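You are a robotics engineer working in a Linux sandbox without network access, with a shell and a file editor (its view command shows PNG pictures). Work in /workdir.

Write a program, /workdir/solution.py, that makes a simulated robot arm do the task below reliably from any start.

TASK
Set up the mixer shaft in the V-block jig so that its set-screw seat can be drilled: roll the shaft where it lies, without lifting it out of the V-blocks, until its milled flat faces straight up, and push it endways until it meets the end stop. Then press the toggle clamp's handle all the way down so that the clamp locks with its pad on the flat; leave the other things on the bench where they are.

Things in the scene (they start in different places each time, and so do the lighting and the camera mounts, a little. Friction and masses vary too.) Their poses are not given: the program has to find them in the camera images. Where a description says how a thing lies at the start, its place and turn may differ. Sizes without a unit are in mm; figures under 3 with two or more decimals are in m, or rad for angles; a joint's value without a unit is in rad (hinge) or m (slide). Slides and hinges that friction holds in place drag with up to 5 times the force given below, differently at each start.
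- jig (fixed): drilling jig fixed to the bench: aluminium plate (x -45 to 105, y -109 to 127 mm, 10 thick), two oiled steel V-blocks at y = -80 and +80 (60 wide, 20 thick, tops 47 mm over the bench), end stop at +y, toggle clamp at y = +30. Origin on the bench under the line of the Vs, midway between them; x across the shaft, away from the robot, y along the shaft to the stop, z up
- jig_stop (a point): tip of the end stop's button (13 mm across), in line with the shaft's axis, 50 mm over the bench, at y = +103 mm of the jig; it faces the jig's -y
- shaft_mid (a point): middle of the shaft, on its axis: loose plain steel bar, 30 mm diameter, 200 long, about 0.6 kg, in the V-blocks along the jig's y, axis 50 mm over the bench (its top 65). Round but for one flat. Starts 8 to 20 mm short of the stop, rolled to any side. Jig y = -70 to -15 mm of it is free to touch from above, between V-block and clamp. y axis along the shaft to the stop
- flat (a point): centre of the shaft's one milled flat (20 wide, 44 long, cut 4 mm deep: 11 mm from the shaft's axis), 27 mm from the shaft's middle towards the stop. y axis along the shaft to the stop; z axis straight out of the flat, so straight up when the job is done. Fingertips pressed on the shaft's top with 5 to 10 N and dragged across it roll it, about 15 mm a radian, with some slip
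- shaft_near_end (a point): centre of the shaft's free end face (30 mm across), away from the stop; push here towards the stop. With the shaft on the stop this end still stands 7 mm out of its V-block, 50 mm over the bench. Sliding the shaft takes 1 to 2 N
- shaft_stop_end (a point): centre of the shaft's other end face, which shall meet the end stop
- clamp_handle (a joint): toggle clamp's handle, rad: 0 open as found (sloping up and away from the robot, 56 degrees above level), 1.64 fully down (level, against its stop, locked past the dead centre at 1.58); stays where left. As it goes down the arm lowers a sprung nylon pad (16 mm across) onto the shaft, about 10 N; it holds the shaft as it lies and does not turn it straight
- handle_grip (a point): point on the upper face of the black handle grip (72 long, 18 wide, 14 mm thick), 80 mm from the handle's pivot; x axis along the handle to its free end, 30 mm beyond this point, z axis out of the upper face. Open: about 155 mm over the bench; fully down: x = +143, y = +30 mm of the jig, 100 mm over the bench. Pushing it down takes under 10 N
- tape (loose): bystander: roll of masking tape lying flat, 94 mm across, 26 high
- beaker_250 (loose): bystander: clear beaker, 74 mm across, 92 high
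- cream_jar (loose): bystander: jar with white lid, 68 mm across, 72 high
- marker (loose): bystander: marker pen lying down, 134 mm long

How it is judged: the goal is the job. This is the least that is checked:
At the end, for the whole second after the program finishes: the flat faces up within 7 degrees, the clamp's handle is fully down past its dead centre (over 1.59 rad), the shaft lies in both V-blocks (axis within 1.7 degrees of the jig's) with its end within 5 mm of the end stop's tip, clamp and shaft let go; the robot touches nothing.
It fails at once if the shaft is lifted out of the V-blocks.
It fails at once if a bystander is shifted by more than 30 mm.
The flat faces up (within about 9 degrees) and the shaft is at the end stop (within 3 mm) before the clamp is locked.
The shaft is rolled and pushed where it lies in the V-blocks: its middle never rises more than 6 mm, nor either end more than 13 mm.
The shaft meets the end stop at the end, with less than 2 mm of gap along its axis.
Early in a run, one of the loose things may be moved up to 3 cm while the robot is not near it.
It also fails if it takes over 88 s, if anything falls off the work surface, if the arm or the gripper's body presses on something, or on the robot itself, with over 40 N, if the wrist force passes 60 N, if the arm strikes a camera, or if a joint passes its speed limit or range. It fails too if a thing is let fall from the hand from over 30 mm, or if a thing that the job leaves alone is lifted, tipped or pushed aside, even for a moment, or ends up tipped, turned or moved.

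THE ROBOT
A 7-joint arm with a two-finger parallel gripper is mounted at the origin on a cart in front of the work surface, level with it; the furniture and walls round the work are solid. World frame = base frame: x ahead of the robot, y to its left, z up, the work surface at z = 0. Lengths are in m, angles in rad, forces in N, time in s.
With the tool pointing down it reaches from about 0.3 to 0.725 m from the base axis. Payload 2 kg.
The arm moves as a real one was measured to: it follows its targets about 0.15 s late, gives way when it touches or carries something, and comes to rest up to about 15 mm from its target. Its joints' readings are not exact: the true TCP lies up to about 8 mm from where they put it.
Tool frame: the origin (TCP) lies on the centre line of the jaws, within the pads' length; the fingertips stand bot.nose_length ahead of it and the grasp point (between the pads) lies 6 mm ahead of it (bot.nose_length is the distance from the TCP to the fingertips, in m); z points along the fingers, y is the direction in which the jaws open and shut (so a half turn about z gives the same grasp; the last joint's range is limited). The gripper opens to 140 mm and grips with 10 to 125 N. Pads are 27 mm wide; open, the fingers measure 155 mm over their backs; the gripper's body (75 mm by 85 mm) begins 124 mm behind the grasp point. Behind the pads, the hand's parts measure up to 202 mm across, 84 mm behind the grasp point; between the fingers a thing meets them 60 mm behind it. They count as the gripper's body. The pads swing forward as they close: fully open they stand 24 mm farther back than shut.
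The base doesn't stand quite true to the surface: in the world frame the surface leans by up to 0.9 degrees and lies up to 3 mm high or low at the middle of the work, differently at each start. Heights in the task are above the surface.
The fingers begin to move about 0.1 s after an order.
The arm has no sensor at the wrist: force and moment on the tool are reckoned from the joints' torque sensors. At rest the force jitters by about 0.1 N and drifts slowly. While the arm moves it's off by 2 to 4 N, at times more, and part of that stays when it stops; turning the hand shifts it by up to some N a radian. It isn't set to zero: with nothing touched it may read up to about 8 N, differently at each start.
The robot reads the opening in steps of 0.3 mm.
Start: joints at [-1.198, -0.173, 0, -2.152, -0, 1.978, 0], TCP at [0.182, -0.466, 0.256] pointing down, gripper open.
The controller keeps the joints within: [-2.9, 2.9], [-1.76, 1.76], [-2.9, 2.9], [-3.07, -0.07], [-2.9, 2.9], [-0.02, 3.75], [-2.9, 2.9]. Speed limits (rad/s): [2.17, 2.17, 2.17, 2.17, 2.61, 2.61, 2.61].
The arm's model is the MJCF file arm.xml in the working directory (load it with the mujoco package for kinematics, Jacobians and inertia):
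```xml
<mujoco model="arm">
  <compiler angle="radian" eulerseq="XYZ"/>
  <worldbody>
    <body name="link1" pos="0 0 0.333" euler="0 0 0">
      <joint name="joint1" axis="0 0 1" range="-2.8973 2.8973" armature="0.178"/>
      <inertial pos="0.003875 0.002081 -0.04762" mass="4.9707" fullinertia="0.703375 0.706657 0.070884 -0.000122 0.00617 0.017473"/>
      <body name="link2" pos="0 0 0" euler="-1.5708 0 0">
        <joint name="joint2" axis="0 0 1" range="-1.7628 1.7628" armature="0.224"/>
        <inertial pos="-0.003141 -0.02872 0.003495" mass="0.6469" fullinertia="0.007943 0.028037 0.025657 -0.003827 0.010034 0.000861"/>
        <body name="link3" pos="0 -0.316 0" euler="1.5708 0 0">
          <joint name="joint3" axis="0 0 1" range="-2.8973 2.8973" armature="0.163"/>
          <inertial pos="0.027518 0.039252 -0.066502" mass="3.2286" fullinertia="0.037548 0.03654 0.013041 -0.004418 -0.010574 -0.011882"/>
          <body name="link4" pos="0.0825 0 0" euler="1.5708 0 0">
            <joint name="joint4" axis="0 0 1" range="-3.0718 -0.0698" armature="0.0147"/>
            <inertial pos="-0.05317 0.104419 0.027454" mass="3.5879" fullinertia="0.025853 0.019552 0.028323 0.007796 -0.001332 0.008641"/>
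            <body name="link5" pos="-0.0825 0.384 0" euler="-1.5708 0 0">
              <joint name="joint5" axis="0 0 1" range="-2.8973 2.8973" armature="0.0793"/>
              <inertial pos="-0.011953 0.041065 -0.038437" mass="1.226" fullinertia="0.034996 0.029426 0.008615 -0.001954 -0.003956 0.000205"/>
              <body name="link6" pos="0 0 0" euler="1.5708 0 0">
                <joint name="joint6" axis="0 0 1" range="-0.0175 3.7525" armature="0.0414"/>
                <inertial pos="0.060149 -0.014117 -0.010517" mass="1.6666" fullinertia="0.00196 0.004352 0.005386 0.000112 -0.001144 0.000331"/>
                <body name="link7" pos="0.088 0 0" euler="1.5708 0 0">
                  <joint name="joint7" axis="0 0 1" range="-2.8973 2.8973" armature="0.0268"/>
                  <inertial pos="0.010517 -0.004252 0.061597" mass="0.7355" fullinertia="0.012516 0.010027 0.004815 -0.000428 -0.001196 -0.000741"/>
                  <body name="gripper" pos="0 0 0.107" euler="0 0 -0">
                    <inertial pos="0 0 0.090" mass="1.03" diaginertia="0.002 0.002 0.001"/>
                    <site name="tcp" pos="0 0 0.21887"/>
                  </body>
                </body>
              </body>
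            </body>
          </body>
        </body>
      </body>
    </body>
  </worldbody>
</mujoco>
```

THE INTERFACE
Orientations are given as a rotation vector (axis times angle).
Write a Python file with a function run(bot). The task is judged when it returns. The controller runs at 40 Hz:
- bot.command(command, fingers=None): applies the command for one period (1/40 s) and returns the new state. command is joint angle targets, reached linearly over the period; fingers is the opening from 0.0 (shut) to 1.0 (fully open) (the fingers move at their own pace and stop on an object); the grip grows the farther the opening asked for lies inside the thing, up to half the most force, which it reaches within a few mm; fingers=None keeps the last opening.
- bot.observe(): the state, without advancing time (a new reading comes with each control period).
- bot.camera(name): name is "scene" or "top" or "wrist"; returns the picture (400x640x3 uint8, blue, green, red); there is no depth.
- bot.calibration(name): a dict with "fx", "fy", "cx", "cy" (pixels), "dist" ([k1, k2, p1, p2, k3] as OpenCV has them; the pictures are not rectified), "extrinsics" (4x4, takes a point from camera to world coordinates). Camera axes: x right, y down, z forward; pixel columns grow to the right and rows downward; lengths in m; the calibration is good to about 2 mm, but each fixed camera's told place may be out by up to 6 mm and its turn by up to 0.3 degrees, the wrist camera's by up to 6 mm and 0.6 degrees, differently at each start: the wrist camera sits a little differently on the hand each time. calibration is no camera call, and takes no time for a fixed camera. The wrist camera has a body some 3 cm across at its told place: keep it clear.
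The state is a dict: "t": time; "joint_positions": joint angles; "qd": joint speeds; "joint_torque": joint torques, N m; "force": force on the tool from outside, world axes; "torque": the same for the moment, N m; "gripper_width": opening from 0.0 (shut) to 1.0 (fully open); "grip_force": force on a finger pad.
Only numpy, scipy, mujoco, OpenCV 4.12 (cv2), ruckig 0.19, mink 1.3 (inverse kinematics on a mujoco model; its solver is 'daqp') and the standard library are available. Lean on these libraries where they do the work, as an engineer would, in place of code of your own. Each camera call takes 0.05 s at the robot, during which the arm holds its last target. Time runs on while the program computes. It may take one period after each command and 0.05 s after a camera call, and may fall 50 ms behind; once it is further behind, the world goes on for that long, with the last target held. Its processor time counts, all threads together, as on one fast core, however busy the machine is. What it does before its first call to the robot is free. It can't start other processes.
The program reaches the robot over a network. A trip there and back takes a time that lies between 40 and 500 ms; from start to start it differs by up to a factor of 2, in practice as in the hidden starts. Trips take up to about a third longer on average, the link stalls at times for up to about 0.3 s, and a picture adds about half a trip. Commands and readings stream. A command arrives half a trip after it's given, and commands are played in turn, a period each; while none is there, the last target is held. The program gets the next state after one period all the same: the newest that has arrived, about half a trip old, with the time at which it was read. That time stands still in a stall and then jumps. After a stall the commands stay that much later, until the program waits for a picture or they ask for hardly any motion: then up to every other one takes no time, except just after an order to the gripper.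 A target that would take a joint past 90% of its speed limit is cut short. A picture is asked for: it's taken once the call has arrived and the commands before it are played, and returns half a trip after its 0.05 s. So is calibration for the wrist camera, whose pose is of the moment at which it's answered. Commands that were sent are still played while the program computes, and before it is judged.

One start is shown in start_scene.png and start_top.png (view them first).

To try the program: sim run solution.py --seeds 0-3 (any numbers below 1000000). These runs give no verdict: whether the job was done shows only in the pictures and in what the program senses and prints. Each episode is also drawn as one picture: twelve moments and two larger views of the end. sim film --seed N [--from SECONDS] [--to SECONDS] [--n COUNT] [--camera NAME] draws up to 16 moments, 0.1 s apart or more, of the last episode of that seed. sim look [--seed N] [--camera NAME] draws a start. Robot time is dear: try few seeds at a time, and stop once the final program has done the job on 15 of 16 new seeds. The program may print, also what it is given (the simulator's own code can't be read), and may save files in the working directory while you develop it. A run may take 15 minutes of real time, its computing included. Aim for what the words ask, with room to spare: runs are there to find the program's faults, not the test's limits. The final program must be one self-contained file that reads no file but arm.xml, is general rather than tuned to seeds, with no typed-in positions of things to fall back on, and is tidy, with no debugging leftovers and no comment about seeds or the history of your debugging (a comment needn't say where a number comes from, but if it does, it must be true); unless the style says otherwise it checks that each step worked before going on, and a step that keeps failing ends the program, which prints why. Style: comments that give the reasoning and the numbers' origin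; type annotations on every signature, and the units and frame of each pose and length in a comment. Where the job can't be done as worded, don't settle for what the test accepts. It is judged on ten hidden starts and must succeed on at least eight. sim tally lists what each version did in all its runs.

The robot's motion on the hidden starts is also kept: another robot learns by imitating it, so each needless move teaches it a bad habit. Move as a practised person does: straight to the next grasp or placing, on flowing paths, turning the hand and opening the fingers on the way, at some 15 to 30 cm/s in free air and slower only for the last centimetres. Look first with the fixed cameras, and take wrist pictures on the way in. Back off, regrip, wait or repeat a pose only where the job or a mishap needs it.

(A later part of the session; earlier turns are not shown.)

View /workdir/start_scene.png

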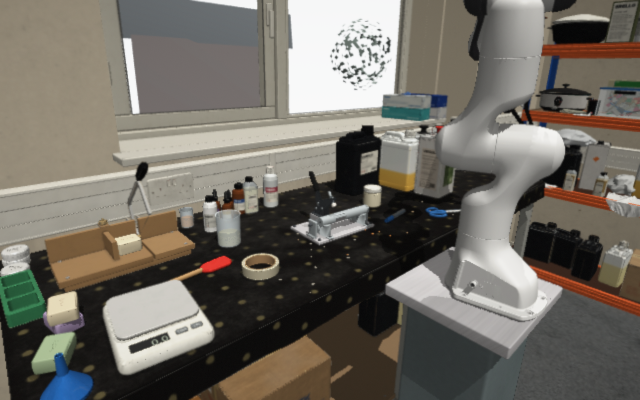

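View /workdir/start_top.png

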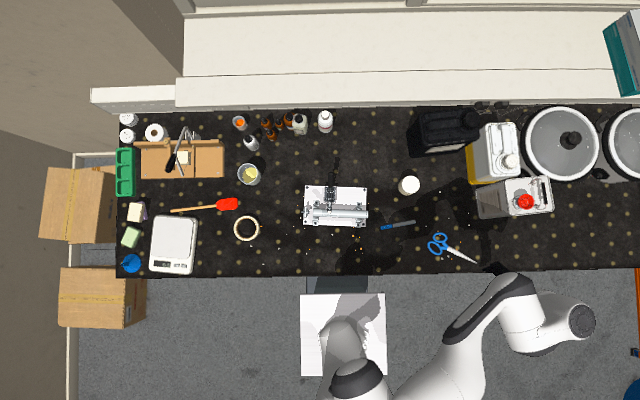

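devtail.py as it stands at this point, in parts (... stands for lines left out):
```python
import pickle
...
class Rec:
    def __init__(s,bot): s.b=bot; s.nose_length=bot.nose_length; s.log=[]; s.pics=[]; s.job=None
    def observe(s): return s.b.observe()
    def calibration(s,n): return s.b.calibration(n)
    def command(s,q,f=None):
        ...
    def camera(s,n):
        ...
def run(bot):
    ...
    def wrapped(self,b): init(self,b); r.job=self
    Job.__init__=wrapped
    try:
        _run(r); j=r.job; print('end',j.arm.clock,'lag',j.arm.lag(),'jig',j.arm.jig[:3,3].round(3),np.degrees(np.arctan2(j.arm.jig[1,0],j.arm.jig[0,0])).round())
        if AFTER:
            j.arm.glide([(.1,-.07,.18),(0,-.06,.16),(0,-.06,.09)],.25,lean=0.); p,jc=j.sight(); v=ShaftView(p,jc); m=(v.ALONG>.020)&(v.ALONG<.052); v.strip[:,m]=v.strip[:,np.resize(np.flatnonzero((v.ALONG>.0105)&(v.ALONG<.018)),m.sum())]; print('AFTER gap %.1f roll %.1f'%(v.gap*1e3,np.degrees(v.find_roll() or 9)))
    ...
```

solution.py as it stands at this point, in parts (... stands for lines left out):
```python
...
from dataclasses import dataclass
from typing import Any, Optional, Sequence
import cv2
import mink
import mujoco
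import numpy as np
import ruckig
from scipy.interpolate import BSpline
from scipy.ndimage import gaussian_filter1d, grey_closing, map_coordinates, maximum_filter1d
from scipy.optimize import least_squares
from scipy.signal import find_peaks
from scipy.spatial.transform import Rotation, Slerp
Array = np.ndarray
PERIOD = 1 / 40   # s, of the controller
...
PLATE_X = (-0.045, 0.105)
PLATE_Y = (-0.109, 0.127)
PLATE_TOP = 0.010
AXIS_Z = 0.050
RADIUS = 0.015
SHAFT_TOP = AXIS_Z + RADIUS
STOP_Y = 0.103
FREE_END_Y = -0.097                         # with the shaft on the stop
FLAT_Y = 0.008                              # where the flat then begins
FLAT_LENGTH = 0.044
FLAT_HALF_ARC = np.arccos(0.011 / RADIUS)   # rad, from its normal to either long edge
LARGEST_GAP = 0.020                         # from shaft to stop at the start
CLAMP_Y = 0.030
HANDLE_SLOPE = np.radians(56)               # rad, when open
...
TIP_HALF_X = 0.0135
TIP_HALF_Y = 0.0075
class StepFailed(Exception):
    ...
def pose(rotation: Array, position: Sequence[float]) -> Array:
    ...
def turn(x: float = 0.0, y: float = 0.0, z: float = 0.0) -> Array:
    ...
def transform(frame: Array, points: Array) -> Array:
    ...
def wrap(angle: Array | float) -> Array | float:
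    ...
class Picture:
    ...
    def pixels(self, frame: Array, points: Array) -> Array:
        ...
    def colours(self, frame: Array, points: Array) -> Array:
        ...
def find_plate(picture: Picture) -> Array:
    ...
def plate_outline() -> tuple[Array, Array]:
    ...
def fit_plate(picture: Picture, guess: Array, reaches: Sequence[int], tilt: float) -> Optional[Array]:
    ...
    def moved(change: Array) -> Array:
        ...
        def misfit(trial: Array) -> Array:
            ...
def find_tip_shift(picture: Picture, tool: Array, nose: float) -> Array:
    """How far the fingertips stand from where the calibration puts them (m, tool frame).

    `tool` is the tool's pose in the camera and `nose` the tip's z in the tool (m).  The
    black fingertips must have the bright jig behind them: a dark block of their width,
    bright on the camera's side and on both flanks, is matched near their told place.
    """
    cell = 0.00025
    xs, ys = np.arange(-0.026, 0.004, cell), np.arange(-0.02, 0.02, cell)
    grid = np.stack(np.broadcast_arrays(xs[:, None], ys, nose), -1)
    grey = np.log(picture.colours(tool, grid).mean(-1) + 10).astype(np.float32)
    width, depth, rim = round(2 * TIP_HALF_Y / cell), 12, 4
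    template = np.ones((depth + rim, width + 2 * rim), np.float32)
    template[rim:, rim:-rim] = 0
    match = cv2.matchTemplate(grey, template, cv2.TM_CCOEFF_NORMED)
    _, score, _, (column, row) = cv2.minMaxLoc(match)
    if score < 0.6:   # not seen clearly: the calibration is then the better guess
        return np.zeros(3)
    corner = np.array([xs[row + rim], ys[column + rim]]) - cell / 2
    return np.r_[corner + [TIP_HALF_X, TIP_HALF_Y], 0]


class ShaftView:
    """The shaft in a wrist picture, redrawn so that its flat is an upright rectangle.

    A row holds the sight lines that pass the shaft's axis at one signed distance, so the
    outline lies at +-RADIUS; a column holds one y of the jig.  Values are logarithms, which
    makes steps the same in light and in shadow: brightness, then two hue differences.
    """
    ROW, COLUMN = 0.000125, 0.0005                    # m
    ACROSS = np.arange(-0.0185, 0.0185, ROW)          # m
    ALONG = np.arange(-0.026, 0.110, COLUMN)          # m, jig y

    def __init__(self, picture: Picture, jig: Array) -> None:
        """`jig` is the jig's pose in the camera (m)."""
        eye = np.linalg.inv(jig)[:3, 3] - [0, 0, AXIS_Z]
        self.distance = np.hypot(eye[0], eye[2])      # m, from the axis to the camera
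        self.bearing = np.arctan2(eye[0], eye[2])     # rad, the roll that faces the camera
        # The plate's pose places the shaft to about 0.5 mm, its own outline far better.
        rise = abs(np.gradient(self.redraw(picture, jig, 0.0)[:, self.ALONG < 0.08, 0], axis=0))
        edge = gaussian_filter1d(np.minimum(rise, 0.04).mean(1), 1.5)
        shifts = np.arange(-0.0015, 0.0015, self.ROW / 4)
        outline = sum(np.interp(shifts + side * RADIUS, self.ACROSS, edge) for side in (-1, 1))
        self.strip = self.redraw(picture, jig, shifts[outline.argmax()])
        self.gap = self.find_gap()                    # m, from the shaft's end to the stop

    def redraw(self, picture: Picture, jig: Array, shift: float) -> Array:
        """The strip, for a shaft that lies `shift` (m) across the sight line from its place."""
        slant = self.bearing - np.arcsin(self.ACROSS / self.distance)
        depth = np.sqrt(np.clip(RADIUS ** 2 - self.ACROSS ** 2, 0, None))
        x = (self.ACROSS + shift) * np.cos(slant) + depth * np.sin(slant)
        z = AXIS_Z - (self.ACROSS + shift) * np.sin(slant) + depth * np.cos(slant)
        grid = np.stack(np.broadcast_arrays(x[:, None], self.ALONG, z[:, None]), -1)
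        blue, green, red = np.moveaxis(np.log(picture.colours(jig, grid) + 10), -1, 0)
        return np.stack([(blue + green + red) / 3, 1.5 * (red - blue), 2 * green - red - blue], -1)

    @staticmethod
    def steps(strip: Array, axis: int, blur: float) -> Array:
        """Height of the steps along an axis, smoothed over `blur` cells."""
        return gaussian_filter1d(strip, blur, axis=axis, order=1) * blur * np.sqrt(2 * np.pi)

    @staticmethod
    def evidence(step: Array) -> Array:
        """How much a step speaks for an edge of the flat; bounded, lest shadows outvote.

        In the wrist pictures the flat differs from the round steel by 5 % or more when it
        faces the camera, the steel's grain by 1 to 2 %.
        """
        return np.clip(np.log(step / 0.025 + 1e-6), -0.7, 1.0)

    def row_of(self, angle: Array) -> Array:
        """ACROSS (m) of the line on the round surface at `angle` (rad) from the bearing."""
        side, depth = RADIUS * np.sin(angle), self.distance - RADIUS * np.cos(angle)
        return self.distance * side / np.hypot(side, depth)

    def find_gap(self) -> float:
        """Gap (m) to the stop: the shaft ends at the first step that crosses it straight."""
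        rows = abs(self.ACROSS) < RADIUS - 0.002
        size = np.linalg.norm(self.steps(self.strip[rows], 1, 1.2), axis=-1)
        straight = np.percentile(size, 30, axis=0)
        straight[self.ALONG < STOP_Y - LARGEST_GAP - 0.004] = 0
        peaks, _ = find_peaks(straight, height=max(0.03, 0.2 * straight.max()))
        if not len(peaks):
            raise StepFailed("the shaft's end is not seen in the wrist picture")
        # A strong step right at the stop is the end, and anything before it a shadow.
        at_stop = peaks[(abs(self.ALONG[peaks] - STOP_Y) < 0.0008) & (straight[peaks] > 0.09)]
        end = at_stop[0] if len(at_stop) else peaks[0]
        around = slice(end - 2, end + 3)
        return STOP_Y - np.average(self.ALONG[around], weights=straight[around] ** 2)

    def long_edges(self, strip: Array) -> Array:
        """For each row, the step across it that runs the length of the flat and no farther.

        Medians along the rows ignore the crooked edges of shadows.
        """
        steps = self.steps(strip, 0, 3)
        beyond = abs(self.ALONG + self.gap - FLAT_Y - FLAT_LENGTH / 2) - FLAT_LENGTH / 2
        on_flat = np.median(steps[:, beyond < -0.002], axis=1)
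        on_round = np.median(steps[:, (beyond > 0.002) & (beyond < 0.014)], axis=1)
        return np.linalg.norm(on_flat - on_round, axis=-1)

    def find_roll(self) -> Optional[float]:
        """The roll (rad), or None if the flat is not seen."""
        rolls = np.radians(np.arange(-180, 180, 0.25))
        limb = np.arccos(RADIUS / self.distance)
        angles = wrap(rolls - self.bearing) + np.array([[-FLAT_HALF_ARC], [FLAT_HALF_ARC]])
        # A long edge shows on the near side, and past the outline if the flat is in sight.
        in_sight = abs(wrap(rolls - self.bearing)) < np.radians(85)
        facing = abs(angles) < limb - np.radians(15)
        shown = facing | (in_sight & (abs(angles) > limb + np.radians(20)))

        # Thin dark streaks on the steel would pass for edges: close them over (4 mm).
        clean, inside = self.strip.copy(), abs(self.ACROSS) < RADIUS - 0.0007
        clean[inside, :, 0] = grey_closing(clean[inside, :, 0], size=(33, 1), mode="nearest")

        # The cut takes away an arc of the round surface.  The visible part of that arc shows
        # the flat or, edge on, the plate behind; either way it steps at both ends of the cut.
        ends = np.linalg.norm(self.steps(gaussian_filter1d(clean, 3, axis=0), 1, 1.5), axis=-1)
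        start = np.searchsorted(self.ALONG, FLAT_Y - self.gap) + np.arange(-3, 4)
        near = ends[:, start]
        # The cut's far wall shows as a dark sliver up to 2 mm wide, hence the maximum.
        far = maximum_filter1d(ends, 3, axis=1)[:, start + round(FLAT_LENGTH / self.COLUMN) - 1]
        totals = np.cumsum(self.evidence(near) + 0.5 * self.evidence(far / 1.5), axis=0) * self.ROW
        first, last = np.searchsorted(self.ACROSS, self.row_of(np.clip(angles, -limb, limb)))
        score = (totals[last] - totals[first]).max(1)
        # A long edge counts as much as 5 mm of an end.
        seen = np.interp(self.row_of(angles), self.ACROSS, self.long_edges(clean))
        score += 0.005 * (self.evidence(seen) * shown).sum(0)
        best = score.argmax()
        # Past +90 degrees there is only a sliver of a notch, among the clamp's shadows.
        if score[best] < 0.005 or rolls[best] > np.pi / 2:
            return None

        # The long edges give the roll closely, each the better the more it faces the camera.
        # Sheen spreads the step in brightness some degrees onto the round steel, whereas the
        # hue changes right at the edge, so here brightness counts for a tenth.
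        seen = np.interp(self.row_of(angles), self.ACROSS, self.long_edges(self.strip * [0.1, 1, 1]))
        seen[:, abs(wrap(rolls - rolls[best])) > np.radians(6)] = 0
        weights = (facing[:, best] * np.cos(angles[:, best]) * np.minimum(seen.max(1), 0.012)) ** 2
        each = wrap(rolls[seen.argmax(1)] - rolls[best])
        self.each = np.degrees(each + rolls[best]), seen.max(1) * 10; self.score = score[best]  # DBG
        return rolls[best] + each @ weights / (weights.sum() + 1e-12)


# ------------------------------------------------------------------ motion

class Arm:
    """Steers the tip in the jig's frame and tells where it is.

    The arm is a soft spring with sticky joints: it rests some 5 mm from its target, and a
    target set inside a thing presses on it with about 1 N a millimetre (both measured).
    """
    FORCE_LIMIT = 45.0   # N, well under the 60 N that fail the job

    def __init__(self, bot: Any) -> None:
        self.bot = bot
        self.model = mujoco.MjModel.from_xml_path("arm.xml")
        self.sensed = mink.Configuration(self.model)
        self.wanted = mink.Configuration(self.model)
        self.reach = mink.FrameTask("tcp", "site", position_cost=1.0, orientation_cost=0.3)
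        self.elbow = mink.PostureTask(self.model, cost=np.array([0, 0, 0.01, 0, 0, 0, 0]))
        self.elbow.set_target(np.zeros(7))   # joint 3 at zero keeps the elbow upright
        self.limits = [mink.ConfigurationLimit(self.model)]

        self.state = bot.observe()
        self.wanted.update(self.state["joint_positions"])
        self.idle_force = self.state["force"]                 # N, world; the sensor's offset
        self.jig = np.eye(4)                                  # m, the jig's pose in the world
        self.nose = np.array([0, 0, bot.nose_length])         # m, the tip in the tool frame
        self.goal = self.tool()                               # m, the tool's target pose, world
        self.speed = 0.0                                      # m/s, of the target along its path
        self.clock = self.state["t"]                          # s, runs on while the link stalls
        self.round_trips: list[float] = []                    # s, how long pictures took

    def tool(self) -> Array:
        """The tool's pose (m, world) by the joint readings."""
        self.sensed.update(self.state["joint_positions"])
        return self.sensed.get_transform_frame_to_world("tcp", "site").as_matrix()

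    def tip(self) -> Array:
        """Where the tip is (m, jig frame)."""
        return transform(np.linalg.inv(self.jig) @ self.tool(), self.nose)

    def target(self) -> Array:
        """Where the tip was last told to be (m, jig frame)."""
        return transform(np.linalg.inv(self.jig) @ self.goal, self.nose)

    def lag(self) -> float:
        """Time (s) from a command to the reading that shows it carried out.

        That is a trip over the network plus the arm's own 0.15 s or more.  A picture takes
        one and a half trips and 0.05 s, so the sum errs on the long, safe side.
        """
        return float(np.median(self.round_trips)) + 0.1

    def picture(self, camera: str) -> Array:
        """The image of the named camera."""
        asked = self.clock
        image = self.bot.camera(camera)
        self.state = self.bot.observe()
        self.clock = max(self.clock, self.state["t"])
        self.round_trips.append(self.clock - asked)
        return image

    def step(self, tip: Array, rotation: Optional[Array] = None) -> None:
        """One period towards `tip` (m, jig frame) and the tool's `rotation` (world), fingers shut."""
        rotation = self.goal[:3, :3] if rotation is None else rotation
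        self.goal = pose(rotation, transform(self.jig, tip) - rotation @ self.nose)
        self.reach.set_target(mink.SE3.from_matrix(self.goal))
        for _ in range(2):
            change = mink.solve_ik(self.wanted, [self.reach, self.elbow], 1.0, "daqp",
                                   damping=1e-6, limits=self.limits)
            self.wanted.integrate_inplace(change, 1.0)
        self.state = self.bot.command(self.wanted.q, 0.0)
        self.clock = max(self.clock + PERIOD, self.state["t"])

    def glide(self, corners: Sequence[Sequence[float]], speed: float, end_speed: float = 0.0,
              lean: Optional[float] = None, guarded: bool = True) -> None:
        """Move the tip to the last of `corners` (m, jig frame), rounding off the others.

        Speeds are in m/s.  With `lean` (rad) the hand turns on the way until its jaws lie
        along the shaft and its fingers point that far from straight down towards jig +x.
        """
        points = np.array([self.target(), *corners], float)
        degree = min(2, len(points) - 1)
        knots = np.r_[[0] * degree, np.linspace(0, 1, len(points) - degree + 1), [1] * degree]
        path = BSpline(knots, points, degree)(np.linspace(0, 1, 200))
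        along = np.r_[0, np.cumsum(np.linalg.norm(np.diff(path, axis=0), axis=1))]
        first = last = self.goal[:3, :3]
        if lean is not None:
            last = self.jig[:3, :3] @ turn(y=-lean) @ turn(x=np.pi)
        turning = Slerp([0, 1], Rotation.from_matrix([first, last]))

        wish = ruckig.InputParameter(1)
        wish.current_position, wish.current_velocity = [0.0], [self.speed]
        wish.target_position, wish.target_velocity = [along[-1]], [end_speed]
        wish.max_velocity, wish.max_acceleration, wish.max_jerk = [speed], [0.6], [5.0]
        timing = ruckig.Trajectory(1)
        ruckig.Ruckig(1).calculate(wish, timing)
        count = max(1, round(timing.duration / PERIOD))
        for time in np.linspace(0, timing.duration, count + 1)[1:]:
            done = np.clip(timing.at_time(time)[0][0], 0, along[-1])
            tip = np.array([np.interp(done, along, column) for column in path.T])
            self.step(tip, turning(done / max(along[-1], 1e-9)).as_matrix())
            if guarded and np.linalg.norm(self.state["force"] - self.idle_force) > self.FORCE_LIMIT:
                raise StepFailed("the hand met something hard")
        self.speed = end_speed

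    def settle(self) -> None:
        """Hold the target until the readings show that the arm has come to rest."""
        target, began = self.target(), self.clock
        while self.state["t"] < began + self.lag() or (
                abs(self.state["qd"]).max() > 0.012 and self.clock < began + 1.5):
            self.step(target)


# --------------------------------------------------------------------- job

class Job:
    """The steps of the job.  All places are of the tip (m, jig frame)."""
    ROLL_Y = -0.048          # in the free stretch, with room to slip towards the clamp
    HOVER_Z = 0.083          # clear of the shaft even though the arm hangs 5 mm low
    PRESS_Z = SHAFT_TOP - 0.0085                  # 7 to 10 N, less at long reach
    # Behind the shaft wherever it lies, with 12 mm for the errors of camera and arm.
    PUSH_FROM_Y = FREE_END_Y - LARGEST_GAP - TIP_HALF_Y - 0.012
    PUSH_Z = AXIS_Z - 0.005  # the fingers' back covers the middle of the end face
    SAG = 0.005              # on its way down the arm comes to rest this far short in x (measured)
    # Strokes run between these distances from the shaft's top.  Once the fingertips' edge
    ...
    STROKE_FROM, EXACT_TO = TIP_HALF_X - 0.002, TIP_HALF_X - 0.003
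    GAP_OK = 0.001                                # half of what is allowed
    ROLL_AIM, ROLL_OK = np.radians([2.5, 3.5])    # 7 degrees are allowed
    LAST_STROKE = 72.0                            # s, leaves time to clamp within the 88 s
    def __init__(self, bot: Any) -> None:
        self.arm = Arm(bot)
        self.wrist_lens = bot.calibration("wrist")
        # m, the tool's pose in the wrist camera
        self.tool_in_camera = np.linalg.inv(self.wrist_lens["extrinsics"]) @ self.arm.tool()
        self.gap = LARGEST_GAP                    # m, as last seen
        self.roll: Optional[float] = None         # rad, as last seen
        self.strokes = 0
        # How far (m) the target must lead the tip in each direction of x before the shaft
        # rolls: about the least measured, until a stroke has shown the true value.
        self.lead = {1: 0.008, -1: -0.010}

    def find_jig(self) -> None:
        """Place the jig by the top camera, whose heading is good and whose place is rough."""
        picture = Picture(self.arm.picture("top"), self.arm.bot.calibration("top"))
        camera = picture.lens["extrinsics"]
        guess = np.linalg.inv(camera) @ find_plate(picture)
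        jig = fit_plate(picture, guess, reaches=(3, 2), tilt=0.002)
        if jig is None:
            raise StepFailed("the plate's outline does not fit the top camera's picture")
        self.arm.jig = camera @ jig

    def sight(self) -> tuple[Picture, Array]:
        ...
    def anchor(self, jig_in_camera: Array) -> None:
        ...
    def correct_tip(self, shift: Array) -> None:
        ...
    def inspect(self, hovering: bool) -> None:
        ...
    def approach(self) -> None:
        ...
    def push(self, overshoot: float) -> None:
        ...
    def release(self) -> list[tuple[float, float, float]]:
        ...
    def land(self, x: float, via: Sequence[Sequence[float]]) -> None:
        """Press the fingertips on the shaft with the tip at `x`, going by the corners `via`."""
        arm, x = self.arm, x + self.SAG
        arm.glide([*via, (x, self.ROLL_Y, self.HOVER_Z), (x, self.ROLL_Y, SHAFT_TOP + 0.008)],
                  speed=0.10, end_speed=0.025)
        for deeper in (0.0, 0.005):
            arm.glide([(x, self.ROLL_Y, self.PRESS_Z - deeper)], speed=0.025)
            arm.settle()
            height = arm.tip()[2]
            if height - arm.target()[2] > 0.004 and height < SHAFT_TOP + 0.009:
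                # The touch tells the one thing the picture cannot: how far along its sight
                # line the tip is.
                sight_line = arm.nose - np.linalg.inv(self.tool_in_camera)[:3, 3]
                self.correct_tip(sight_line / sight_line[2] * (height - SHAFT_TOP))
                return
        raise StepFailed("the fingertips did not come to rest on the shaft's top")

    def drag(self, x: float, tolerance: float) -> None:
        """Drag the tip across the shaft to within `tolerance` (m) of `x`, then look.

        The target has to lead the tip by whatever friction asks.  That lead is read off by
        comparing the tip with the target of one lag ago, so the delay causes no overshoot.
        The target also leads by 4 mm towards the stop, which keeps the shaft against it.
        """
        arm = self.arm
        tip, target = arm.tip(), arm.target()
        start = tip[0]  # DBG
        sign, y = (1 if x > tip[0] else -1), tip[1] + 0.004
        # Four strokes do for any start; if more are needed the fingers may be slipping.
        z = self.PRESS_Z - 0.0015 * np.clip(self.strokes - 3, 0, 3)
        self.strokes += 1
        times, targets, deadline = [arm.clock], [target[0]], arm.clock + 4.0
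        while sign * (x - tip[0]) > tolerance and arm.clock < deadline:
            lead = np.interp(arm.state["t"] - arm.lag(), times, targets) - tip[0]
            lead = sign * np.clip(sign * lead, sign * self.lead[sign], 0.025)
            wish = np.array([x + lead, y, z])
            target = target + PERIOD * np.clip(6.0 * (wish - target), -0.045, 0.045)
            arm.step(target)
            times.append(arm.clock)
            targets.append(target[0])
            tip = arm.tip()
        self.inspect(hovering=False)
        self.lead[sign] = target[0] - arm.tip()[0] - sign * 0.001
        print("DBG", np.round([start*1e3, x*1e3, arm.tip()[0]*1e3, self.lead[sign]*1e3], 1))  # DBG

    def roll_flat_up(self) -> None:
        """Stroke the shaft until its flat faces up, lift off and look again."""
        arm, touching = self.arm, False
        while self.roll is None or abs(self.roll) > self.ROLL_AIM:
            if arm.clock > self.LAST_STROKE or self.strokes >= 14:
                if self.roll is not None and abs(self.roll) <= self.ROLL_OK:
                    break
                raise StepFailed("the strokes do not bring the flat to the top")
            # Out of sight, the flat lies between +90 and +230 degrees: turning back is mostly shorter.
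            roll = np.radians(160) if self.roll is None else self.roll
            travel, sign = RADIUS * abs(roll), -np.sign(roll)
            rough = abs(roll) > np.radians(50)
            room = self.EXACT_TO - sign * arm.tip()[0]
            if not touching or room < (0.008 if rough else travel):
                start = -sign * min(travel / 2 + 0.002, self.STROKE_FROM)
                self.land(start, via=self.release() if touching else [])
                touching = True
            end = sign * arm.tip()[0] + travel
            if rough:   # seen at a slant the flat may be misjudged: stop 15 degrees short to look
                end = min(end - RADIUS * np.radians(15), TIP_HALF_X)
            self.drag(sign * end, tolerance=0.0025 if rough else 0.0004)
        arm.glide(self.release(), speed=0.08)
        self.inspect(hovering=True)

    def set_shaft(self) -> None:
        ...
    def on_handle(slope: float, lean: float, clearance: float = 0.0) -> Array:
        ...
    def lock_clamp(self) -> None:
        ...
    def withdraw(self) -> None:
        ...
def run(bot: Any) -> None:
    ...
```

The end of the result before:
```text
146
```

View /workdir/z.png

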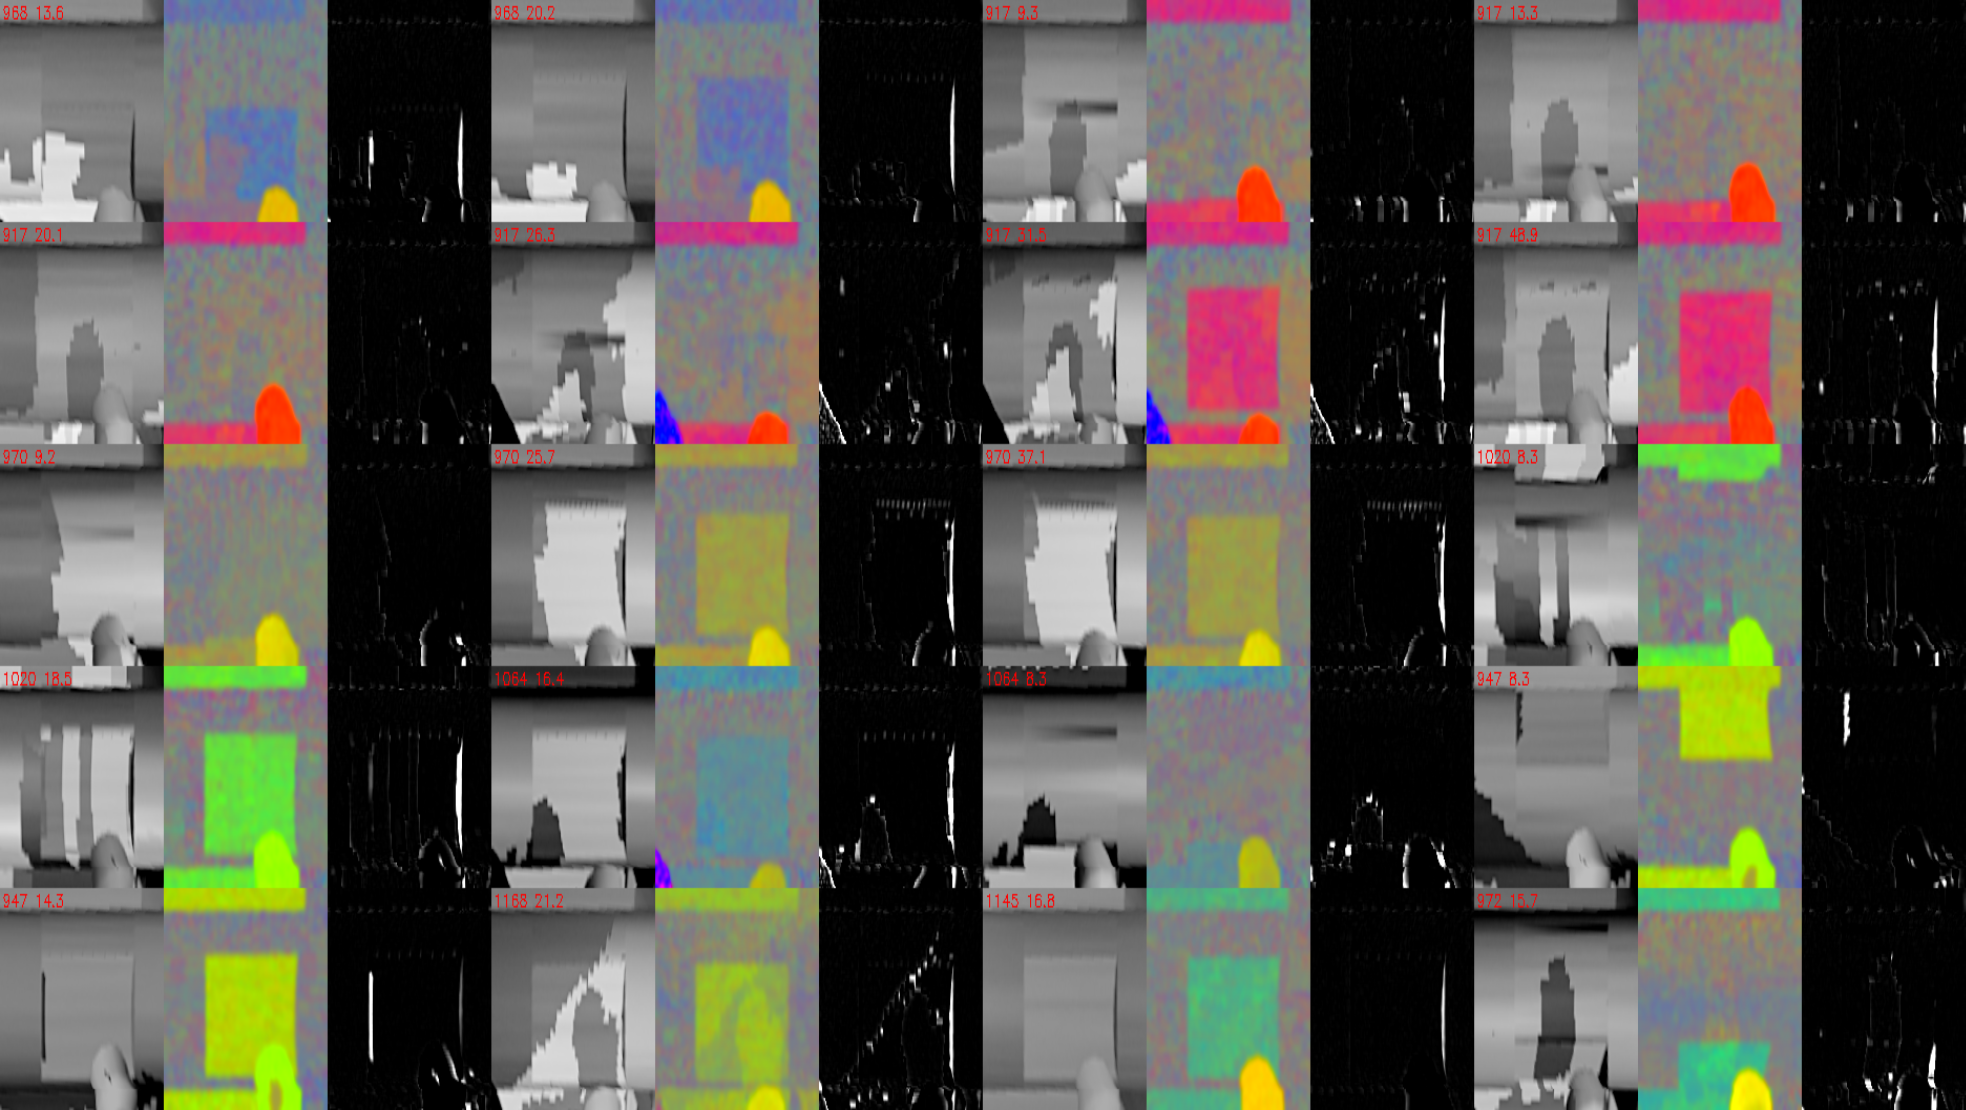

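```bash
cd /workdir; python - <<'E'
s=open('part1.py').read()
i=s.index('    @staticmethod\n    def evidence'); j=s.index('    def row_of'); s=s[:i]+s[j:]
i=s.index('    def long_edges')
s=s[:i]+'''    def cut_less_round(self, values: Array) -> Array:
        """Per row, the median of `values` along the cut less that on the round steel beside it."""
        along = self.ALONG + self.gap - FLAT_Y        # m, from the cut's near end
        beyond = abs(along - FLAT_LENGTH / 2) - FLAT_LENGTH / 2
        whole = np.median(values[:, beyond < -0.003], axis=1)
        # On the clamp's side of the shaft its pad hides the cut's last 18 mm.
        part = np.median(values[:, (beyond < -0.002) & (along < FLAT_LENGTH - 0.018)], axis=1)
        whole[self.ACROSS > 0.003] = part[self.ACROSS > 0.003]
        return whole - np.median(values[:, (beyond > 0.002) & (beyond < 0.018)], axis=1)

    def hue_score(self, first: Array, last: Array) -> Array:
        """Log-likelihood, by hue, that the cut shows from row `first` to row `last`.

        The freshly milled flat has the hue of the plate, which is also what shows through
        the cut when it lies edge on.  The round steel's differs by a few percent.
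        """
        along = self.ALONG + self.gap - FLAT_Y
        round_part = ((along > -0.02) & (along < -0.002)) | ((along > FLAT_LENGTH + 0.004) & (along < 0.088))
        steel = self.strip[abs(self.ACROSS) < RADIUS - 0.002][:, round_part]
        # Shadows tint a little: take off what goes with brightness along the round steel.
        varying = (steel - np.median(steel, axis=1, keepdims=True)).reshape(-1, 3)
        varying = varying[abs(varying[:, 0]) < 0.8]   # darker than that is a finger
        tint = varying[:, 0] @ varying[:, 1:] / (varying[:, 0] @ varying[:, 0] + 0.002 * len(varying))
        hue = self.strip[..., 1:] - self.strip[..., :1] * tint * TINT
        plate = hue[self.ACROSS < -RADIUS - 0.001][:, (along > -0.02) & (along < FLAT_LENGTH)]
        expected = (np.median(plate, axis=(0, 1))
                    - np.median(hue[abs(self.ACROSS) < RADIUS - 0.002][:, round_part], axis=(0, 1)))
        self.dbg = expected, self.cut_less_round(hue)
        # Each millimetre of rows is one sample, with a scatter of 0.3 % in the pictures.
        # The cut's hue is their mean, in which the plate's counts as 6 samples.
        share, scatter, prior = self.ROW / 0.001, 0.003, 6
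        sums = np.cumsum(self.cut_less_round(hue), axis=0) * share
        total, count = sums[last] - sums[first] + prior * expected, (last - first) * share + prior
        return ((total ** 2).sum(-1) / count - prior * expected @ expected) / (2 * scatter ** 2)

    def shade_score(self, first: Array, last: Array, edges: Array) -> Array:
        """The same by brightness, which decides if steel and flat happen to be alike in hue.

        `edges` (2, n) is ACROSS (m) of the flat's long edges, NaN where out of sight.  Only
        cues that shadows do not mimic are used, and each is bounded.
        """
        def evidence(step: Array, usual: float) -> Array:
            return np.clip(np.log(step / usual + 1e-6), -0.7, 1.0)

        # The cut's far wall is a dark sliver under 3 mm wide, thinning out towards the edges.
        shade = gaussian_filter1d(self.strip[..., 0], 3, axis=0)
        wall = abs(self.ALONG + self.gap - FLAT_Y - FLAT_LENGTH + 0.0005) < 0.0015
        sliver = (grey_closing(shade, size=(1, 7)) - shade)[:, wall].max(1)
        sums = np.cumsum(evidence(sliver, 0.025)) * self.ROW / 0.001
        # A long edge is a step all along the cut, once thin dark streaks are closed over.
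        inside = abs(self.ACROSS) < RADIUS - 0.0007
        shade = self.strip[..., 0].copy()
        shade[inside] = grey_closing(shade[inside], size=(25, 1), mode="nearest")
        step = np.interp(edges, self.ACROSS, abs(self.cut_less_round(self.steps(shade, 0, 3))))
        faces = np.array([[1.0], [1.0]])
        return 0.8 * (sums[last] - sums[first]) + 3 * np.nansum(evidence(step, 0.025), axis=0)

    def find_roll(self) -> Optional[float]:
        """The roll (rad), or None if the cut is not seen."""
        rolls = np.radians(np.arange(-180, 180, 0.25))
        # The cut takes an arc out of the round surface; these rows see that arc.
        limb = np.arccos(RADIUS / self.distance)
        angles = wrap(rolls - self.bearing) + np.array([[-FLAT_HALF_ARC], [FLAT_HALF_ARC]])
        first, last = np.searchsorted(self.ACROSS, self.row_of(np.clip(angles, -limb, limb)))
        edges = np.where(abs(angles) < limb - np.radians(15), self.row_of(angles), np.nan)
        self.h, self.b = self.hue_score(first, last), self.shade_score(first, last, edges)
        score = self.h + self.b
        self.score = score.max() / 1e3
        if score.max() < 5:
            return None
        weights = np.exp(score - score.max()) * (abs(wrap(rolls - rolls[score.argmax()])) < np.radians(10))
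        return float(np.angle(weights @ np.exp(1j * rolls)))
TINT = 1
'''
open('part1.py','w').write(s)
E
cat part1.py part2.py > solution.py
cat > t5.py <<'E'
import pickle, numpy as np, cv2, solution as S, sys
D=pickle.load(open('d/set.pkl','rb')); f=lambda r:'  None' if r is None else '%6.1f'%np.degrees(r)
prev=None; E=[]
for nm,t,im,c,jc,tip in D:
    v=S.ShaftView(S.Picture(im,c),jc); r=v.find_roll(); h,b=v.h.max(),v.b[(v.h+v.b).argmax()]; c0=v.dbg[0] if hasattr(v,'dbg') else 0
    g=cv2.cvtColor(cv2.cvtColor(im,cv2.COLOR_BGR2GRAY),cv2.COLOR_GRAY2BGR); g=np.clip(g+np.random.randn(*g.shape)*1.5,0,255).astype(np.uint8); vg=S.ShaftView(S.Picture(g,c),jc); rg=vg.find_roll()
    odo=''
    if prev and prev[0]==nm and r is not None and prev[1] is not None and tip[2]<.0695 and prev[2][2]<.0695: odo='odo %5.1f'%np.degrees(r-prev[1]-(tip[0]-prev[2][0])/.015)
    print(nm,'%4.1f x%5.1f z%2.0f'%(t,tip[0]*1e3,tip[2]*1e3),f(r),'h%4.0f b%3.0f c%2.0f'%(h,b,np.linalg.norm(c0)*1e3),'| grey',f(rg),'%2.0f'%(vg.score*1e3),odo); prev=(nm,r,tip)
E
python t5.py
```

```text
p2_69  6.5 x -9.2 z74 -124.7 h  92 b  4 c50 | grey   None  4 
p2_69  8.3 x -9.9 z65 -121.8 h 155 b  0 c48 | grey   None  3 
p2_69  9.6 x -3.4 z65  -96.6 h 705 b  2 c46 | grey   None  4 odo   0.1
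p2_69 10.9 x  4.4 z65  -68.1 h1362 b  8 c42 | grey  -62.3 12 odo  -1.2
p2_69 12.2 x 12.3 z65  -38.6 h2140 b 21 c40 | grey  -38.4 23 odo  -0.7
p2_69 14.3 x -0.4 z71  -35.9 h1929 b 21 c47 | grey  -36.5 22 
p2_69 16.1 x -6.5 z65  -35.5 h1936 b 19 c47 | grey  -37.4 11 
p2_69 17.3 x -3.3 z65  -23.2 h1910 b 22 c45 | grey  -22.2 18 odo   0.0
p2_69 18.6 x  4.6 z65    8.3 h1865 b 12 c43 | grey   10.4 16 odo   1.4
p2_69 19.9 x 12.5 z65   39.2 h1095 b  5 c40 | grey   34.7  8 odo   0.8
p2_69 21.9 x  0.3 z70   40.6 h1066 b  6 c43 | grey   35.8  7 
p2_69 23.8 x -5.9 z65   40.9 h1044 b  6 c41 | grey   36.9  8 
p2_69 25.0 x -3.0 z65   51.1 h 763 b  2 c40 | grey   None  5 odo  -0.6
p2_69 26.3 x  4.9 z65   79.3 h 333 b  3 c40 | grey   None  4 odo  -2.2
p2_69 27.6 x 13.1 z65  103.3 h  11 b -0 c41 | grey   32.2  5 odo  -7.1
p2_69 29.7 x  1.3 z70  100.9 h   5 b -0 c39 | grey   None  5 
p2_69 31.5 x -5.3 z65   99.3 h  11 b -0 c41 | grey   None  4 
p2_69 32.8 x -2.7 z65   99.9 h  10 b -0 c40 | grey   None  3 odo  -9.6
p2_69 34.1 x  5.1 z65  100.7 h  14 b -0 c41 | grey   None  3 odo -28.8
p2_69 35.3 x 13.4 z65   None h   4 b -0 c41 | grey   None  3 
p2_69 37.4 x  1.0 z70   98.8 h  20 b -0 c40 | grey   None  2 
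p2_69 39.2 x -5.1 z65  100.4 h   9 b  0 c40 | grey   None  3 
p2_69 40.5 x -2.9 z65   99.9 h  13 b -0 c41 | grey   None  3 odo  -8.9
p2_69 41.7 x  5.2 z65  100.4 h   9 b -0 c41 | grey   None  4 odo -30.7
p2_69 43.0 x 13.7 z65 -101.9 h 502 b -0 c43 | grey  -95.6  5 odo -234.6
p2_69 45.1 x  1.2 z70 -100.7 h 570 b -0 c43 | grey   None  5 
p2_69 46.9 x -5.1 z65 -100.1 h 667 b  0 c41 | grey   None  4 
p2_69 48.1 x -2.7 z65  -92.6 h 704 b  4 c42 | grey  -87.7  7 odo  -1.4
p2_69 49.4 x  5.3 z65  -61.2 h1722 b 11 c41 | grey  -55.4 14 odo   0.9
p2_69 50.7 x 13.7 z65  -29.0 h2101 b 18 c40 | grey  -27.1 18 odo   0.1
p2_169  6.3 x -9.3 z74   None h  -0 b  0 c39 | grey   None  3 
p2_169  8.1 x -9.6 z67   None h   0 b  0 c39 | grey   None  3 
p2_169  9.3 x -3.7 z66   None h   0 b  0 c38 | grey   None  3 
p2_169 10.5 x  3.4 z67   None h   0 b  0 c37 | grey   None  2 
p2_169 11.7 x 10.6 z66 -122.6 h  40 b  4 c36 | grey   None  3 
p2_169 13.8 x -0.7 z71 -119.7 h 106 b  4 c38 | grey   None  3 
p2_169 15.5 x -6.3 z66 -120.2 h 107 b  4 c38 | grey   None  5 
p2_169 16.8 x -3.2 z66 -107.9 h 229 b  4 c38 | grey   None  4 odo   0.2
p2_169 18.0 x  4.1 z66  -80.7 h 689 b  5 c37 | grey  -40.6  9 odo  -0.7
p2_169 19.2 x 11.3 z66  -52.6 h1227 b 14 c36 | grey  -53.4 14 odo   0.7
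p2_169 21.2 x -0.0 z71  -50.1 h1576 b 13 c38 | grey  -49.6 15 
p2_169 23.0 x -5.6 z66  -50.8 h1341 b 14 c37 | grey  -50.7 15 
p2_169 24.2 x -2.7 z66  -39.5 h1684 b 20 c38 | grey  -40.4 23 odo   0.3
p2_169 25.4 x  4.6 z66  -10.5 h1086 b 20 c36 | grey  -10.9 20 odo   1.1
p2_169 26.6 x 11.8 z66   16.6 h1317 b  6 c35 | grey   16.9  9 odo  -0.4
p2_169 28.7 x  0.5 z71   19.3 h1319 b 10 c38 | grey   19.6 11 
p2_169 30.4 x -4.9 z66   18.5 h1464 b 10 c38 | grey   20.4 16 
p2_169 31.7 x -2.3 z66   28.0 h1048 b  7 c38 | grey   30.7  8 odo  -0.3
p2_169 32.9 x  5.0 z67   57.3 h 376 b  1 c38 | grey   None  4 odo   1.4
p2_169 34.1 x 12.2 z66   84.3 h  69 b  3 c35 | grey   None  4 odo  -0.7
p2_169 36.1 x  1.1 z71   84.4 h  19 b  4 c38 | grey   None  4 
p2_169 37.9 x -4.2 z66   83.4 h   7 b  4 c37 | grey   None  5 
p2_169 39.1 x -1.9 z66   None h   0 b  3 c38 | grey   None  4 
p2_169 40.3 x  5.5 z66   None h   0 b  0 c36 | grey   None  0 
p2_169 41.6 x 12.9 z66   None h   0 b  0 c36 | grey   None  2 
p2_169 43.6 x  1.7 z70   None h  -0 b  0 c38 | grey   None  3 
p2_169 45.3 x -3.7 z66   None h   0 b  0 c38 | grey   None  3 
p2_169 46.6 x -1.4 z67   None h   0 b  0 c38 | grey   None  4 
p2_169 47.8 x  6.2 z67   None h   0 b  0 c37 | grey   None  1 
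p2_169 49.0 x 13.7 z66   None h   0 b  0 c36 | grey   None  0 
1020  8.3 x -5.4 z84 -113.2 h 256 b  5 c45 | grey -117.8  6 
1020 11.6 x  5.3 z65  -48.2 h2483 b 15 c47 | grey  -45.0 16 
1020 15.7 x  4.0 z65    0.6 h2223 b 16 c47 | grey    6.9 17 odo  53.7
1020 17.0 x  3.8 z65   -0.1 h2249 b 17 c47 | grey    4.3 19 odo  -0.1
1020 18.5 x 10.8 z79   -0.1 h2291 b 16 c47 | grey   -1.2 19 
1020 23.4 x  1.2 z65  -11.5 h2591 b 21 c45 | grey  -12.1 21 
1020 25.0 x  5.9 z65    6.0 h2437 b 20 c46 | grey    5.1 23 odo  -0.5
1020 29.7 x  5.5 z65    6.2 h2432 b 20 c46 | grey    4.9 23 odo   1.6
1020 32.0 x  4.2 z65    0.1 h2405 b 18 c46 | grey    2.1 25 odo  -0.8
1020 33.5 x  9.8 z79   -0.2 h2198 b 17 c47 | grey   -0.3 18 
1020 37.7 x  1.9 z65   -5.6 h2352 b 20 c46 | grey   -7.5 21 
1020 39.2 x  2.2 z65   -4.8 h2393 b 21 c45 | grey   -6.3 23 odo  -0.4
1020 41.8 x  3.0 z65   -1.3 h2273 b 16 c45 | grey    5.4 19 odo   0.5
1020 43.2 x 10.4 z79   -1.2 h2291 b 19 c47 | grey   -3.3 21 
1064  8.3 x -2.3 z81   70.4 h  33 b  6 c22 | grey   71.4  7 
1064 13.2 x -6.9 z68   25.4 h 230 b 11 c22 | grey   22.3 10 
1064 15.2 x-12.8 z68    2.7 h 305 b 16 c22 | grey    4.5 18 odo   0.1
1064 16.4 x-14.9 z68   -4.6 h 281 b 15 c22 | grey   -3.5 15 odo   0.8
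1064 21.1 x-14.4 z68   -4.7 h 266 b 17 c21 | grey   -9.2 16 odo  -2.1
1064 22.4 x-10.0 z68   12.3 h 246 b 15 c21 | grey   11.4 12 odo   0.0
1064 25.4 x-13.5 z68    1.0 h 275 b 20 c21 | grey    0.8 21 odo   2.3
1064 26.8 x -7.6 z79    1.6 h 293 b 19 c23 | grey    2.3 20 
1142  8.8 x -0.5 z82   None h   0 b  0 c39 | grey   None  3 
1142 12.8 x-10.5 z65   31.5 h 722 b  8 c39 | grey   34.3 12 
1142 17.4 x  1.0 z65    1.3 h1099 b 17 c39 | grey    3.2 19 odo -74.2
1142 18.8 x  7.7 z78    1.7 h1090 b 16 c40 | grey    3.4 19 
1145  8.2 x -6.3 z84 -130.9 h   6 b  3 c27 | grey   None  3 
1145 11.5 x 13.4 z66  -15.9 h 933 b 19 c28 | grey  -14.4 22 
1145 15.5 x -4.4 z65   -1.3 h 746 b 14 c27 | grey    3.6 14 odo  82.3
1145 16.8 x  3.5 z79   -0.5 h 786 b 14 c27 | grey    3.6 18 
1168  8.9 x -5.5 z83   None h  -0 b  0 c38 | grey   None  4 
1168 14.1 x-12.4 z66   78.7 h  62 b  3 c40 | grey   None  5 
1168 19.5 x -6.9 z66   21.9 h1112 b 11 c41 | grey   23.1 14 odo -77.8
1168 21.2 x-12.7 z66   -1.6 h1265 b 16 c41 | grey    0.5 20 odo  -1.5
1168 22.7 x -6.5 z77   -1.6 h1563 b 15 c40 | grey    1.5 17 
917  9.3 x -4.9 z79   96.5 h  16 b  4 c46 | grey   None  4 
917 13.3 x  3.1 z65   None h  -0 b  0 c46 | grey   None  3 
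917 15.6 x  4.3 z65   None h   0 b  0 c46 | grey   None  4 
917 20.1 x  4.5 z65   None h  -0 b  0 c46 | grey   None  3 
917 21.7 x 12.5 z79   None h   0 b  0 c49 | grey   None  3 
917 26.3 x-14.6 z65   None h  -0 b  0 c44 | grey   21.3  7 
917 31.5 x-14.8 z64   -6.9 h1824 b 13 c46 | grey  -11.4 15 
917 36.5 x-14.7 z64   -8.9 h1994 b 16 c47 | grey  -10.3 16 odo  -2.2
917 39.0 x -8.0 z65   19.1 h1617 b 11 c46 | grey    8.3 16 odo   2.3
917 45.3 x  0.4 z65   11.1 h1815 b 16 c48 | grey    9.8 15 odo -40.1
917 47.1 x -2.1 z65    0.9 h2111 b 13 c48 | grey   -9.4 17 odo  -0.4
917 48.9 x  2.5 z81    0.7 h2267 b 13 c47 | grey    9.7 15 
917 53.0 x -1.8 z65    8.2 h1865 b 17 c46 | grey    9.2 17 
917 56.2 x -3.3 z64    3.5 h2074 b 14 c49 | grey    8.1 17 odo   1.1
917 57.8 x -4.2 z65   -0.4 h1936 b 13 c48 | grey    5.2 16 odo  -0.3
917 59.5 x  0.6 z81   -0.9 h2429 b 13 c47 | grey  -11.2 18 
947  8.3 x -4.5 z81  -69.2 h2995 b -5 c64 | grey   None  3 
947 11.5 x  0.3 z65  -16.3 h4438 b 16 c64 | grey  -15.9 16 
947 12.9 x  4.1 z65   -0.5 h4649 b  8 c64 | grey    8.0 13 odo   1.0
947 14.3 x 12.1 z79    0.8 h4533 b  8 c64 | grey   10.1 13 
968  8.9 x -5.6 z82   None h  -0 b  0 c21 | grey   None  5 
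968 13.6 x -6.9 z65   20.5 h 215 b 10 c19 | grey    9.7 11 
968 15.5 x -8.8 z65   14.2 h 202 b 11 c20 | grey    7.8 14 odo   0.8
968 20.2 x -1.7 z65    3.0 h 278 b 16 c20 | grey    4.4 18 odo -38.1
968 22.0 x -2.4 z65   -0.4 h 282 b 13 c19 | grey    2.2 19 odo  -0.8
968 24.5 x -3.3 z65   -3.8 h 251 b 13 c20 | grey   -6.5 16 odo   0.0
968 26.2 x -0.9 z65    5.3 h 255 b 14 c20 | grey    4.6 17 odo  -0.2
968 31.1 x -1.9 z65    2.5 h 277 b 16 c19 | grey    4.5 18 odo   1.2
968 32.7 x -2.7 z65   -1.7 h 257 b 14 c20 | grey    2.2 15 odo  -1.2
968 34.5 x  3.7 z78   -2.0 h 404 b 14 c19 | grey   -2.7 14 
970  9.2 x -4.7 z81   89.1 h  25 b  2 c23 | grey   None  4 
970 14.1 x-16.4 z64  -13.6 h 455 b 19 c26 | grey  -13.7 21 
970 18.1 x -7.4 z65   21.5 h 364 b 13 c25 | grey    5.4 14 odo   0.7
970 23.9 x -0.3 z65    4.4 h 422 b 18 c25 | grey    4.3 18 odo -44.0
970 25.7 x -1.9 z65   -2.2 h 445 b 16 c26 | grey   -6.8 17 odo  -0.8
970 27.7 x  0.7 z65    6.2 h 411 b 18 c26 | grey    6.1 18 odo  -1.4
970 32.8 x  0.3 z65    6.4 h 406 b 18 c25 | grey    5.6 19 odo   1.8
970 35.5 x -0.9 z65    2.3 h 443 b 19 c25 | grey    2.3 21 odo   0.4
970 37.1 x -1.7 z65   -1.1 h 459 b 16 c25 | grey   -6.9 18 odo  -0.6
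970 39.0 x -1.4 z65   -0.9 h 462 b 16 c25 | grey   -5.3 17 odo  -0.9
970 42.1 x -0.1 z65    3.3 h 450 b 18 c25 | grey    3.4 16 odo  -0.5
970 43.8 x -0.5 z65    3.2 h 432 b 18 c25 | grey    3.3 19 odo   1.5
970 48.8 x -1.1 z65    0.8 h 415 b 17 c25 | grey    5.6 18 odo  -0.3
970 50.6 x -0.8 z65    1.5 h 442 b 17 c25 | grey    1.1 17 odo  -0.6
970 52.3 x  7.0 z78    0.5 h 444 b 16 c24 | grey   -3.5 16 
972  8.1 x -3.8 z80   None h  -0 b  0 c37 | grey   None  3 
972 11.8 x -9.9 z65   None h  -0 b  0 c37 | grey   None  3 
972 15.7 x -4.5 z65   51.3 h 559 b  5 c37 | grey   49.6  5 
972 19.3 x  3.2 z65   19.9 h1129 b 16 c39 | grey   20.6 17 odo -60.9
972 21.2 x -2.0 z65   -1.4 h1396 b 15 c40 | grey    4.7 18 odo  -1.2
972 22.6 x  4.5 z79   -1.6 h1631 b 19 c40 | grey   -3.5 18
```

```bash
cd /workdir; python - <<'E'
def rep(a,b):
    global s
    assert s.count(a)==1,a
    s=s.replace(a,b)
def between(a,b,new):
    global s
    i=s.index(a); j=s.index(b,i) if b else len(s); s=s[:i]+new+s[j:]
s=open('part1.py').read()
rep(" * tint * TINT"," * tint"); rep("TINT = 1\n",""); rep("        self.dbg = expected, self.cut_less_round(hue)\n","")
between("        # A long edge is a step all along","    def find_roll",'''        # A long edge is a step all along the cut, the greatest within 3 mm.  It tells the roll
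        # the better the nearer it lies to the middle of the shaft's outline.
        step = abs(self.cut_less_round(self.steps(self.strip[..., 0], 0, 3)))
        peak = np.minimum(step / 0.04, 1) * (step / (maximum_filter1d(step, 49) + 1e-6)) ** 2
        peak *= np.clip(1 - (self.ACROSS / RADIUS) ** 2, 0, 1)
        return 0.6 * (sums[last] - sums[first]) + 6 * np.nansum(np.interp(edges, self.ACROSS, peak), axis=0)

''')
between("        def evidence(","        # The cut's far wall","")
rep("np.cumsum(evidence(sliver, 0.025))","np.cumsum(np.clip(np.log(sliver / 0.025 + 1e-6), -0.7, 1.0))")
between("        self.h, self.b =","        weights = np.exp",'''        score = self.hue_score(first, last) + self.shade_score(first, last, edges)
        # Past +95 degrees only a sliver of the cut shows, which the clamp's pad can mimic.
        if score.max() < 7 or rolls[score.argmax()] > np.radians(95):
            return None
''')
open('part1.py','w').write(s)

s=open('part2.py').read()
between("    # Strokes run between","    GAP_OK",'''    # Strokes stay this near the shaft's top: once the fingertips' edge is past it, they skid.
    STROKE = TIP_HALF_X - 0.002
    # How far (m) the target must lead the tip, in each direction of x, before the shaft rolls:
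    # a little under the least measured after a landing, and the least width between the two.
    FIRST_LEAD = {1: 0.008, -1: -0.010}
    DEAD_BAND = 0.016
''')
between("        # How far (m) the target must lead the tip in each","\n    def find_jig","        self.lead = dict(self.FIRST_LEAD)         # m, as the last stroke showed it\n")
rep("(height - SHAFT_TOP))\n","(height - SHAFT_TOP))\n                self.lead = dict(self.FIRST_LEAD)\n")
rep("        self.lead[sign] = target[0] - arm.tip()[0] - sign * 0.001\n","        lead = target[0] - arm.tip()[0] - sign * 0.001\n        self.lead = {sign: lead, -sign: lead - sign * self.DEAD_BAND}\n")
between("            # Out of sight, the flat lies","        arm.glide(self.release(), speed=0.08)",'''            # Out of sight, the flat lies between +95 and +230 degrees: turning back is mostly
            # the shorter way, and takes 95 degrees at least.
            roll = np.radians(95) if self.roll is None else self.roll
            travel, sign = RADIUS * abs(roll), -np.sign(roll)
            # Long strokes stop 15 degrees short for a look, so that the last need not turn back.
            rough = abs(roll) > np.radians(50)
            room = self.STROKE - sign * arm.tip()[0]
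            if not touching or not (0.008 if rough else travel) < room < 2 * self.STROKE + 0.001:
                start = -sign * min(travel / 2 + 0.002, self.STROKE)
                self.land(start, via=self.release() if touching else [])
                touching = True
            end = sign * arm.tip()[0] + travel
            if rough:
                end = min(end - RADIUS * np.radians(15), self.STROKE)
            self.drag(sign * end, tolerance=0.002 if rough else 0.0004)
''')
open('part2.py','w').write(s)
s=open('devtail.py').read()
i=s.index("m=(v.ALONG>.020)"); j=s.index("print('AFTER")
s=s[:i]+"m=(v.ALONG>.020)&(v.ALONG<.049); v.strip[:,m]=v.strip[:,np.resize(np.flatnonzero((v.ALONG>.0105)&(v.ALONG<.018)),m.sum())]; "+s[j:]
open('devtail.py','w').write(s)
E
cat part1.py part2.py > solution.py; cat solution.py devtail.py > dev.py
cat > t6.py <<'E'
import pickle, numpy as np, cv2, solution as S, sys
D=pickle.load(open('d/set.pkl','rb')); R=[]; rng=np.random.default_rng(0)
for nm,t,im,c,jc,tip in D:
    row=[]
    for k in (1,.25,.12,0):
        g=im.mean(2,keepdims=True); x=g+(im-g)*k+rng.normal(size=im.shape)*1.2*np.sqrt(1-k*k)
        r=S.ShaftView(S.Picture(x.round().clip(0,255).astype(np.uint8),c),jc).find_roll(); row.append(np.nan if r is None else np.degrees(r))
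    R.append(row)
R=np.array(R); up=abs(R[:,0])<25
for i in (1,2,3):
    e=(R[:,i]-R[:,0])[up]; print('up: missed',np.isnan(e).sum(),'of',len(e),'mean %.1f'%np.nanmean(e),'p50/90/max',np.nanpercentile(abs(e),[50,90,100]).round(1),'false ups',((abs(R[:,i])<25)&~(abs(R[:,0])<40)).sum(), 'gross',(abs(R[:,i]-R[:,0])>20).sum())
E
python t6.py
```

```text
up: missed 0 of 71 mean -0.7 p50/90/max [0.8 2.7 4.6] false ups 0 gross 0
up: missed 0 of 71 mean -0.3 p50/90/max [ 1.6  3.8 20.1] false ups 0 gross 1
up: missed 0 of 71 mean -0.4 p50/90/max [ 1.9  4.1 19.8] false ups 1 gross 0
```

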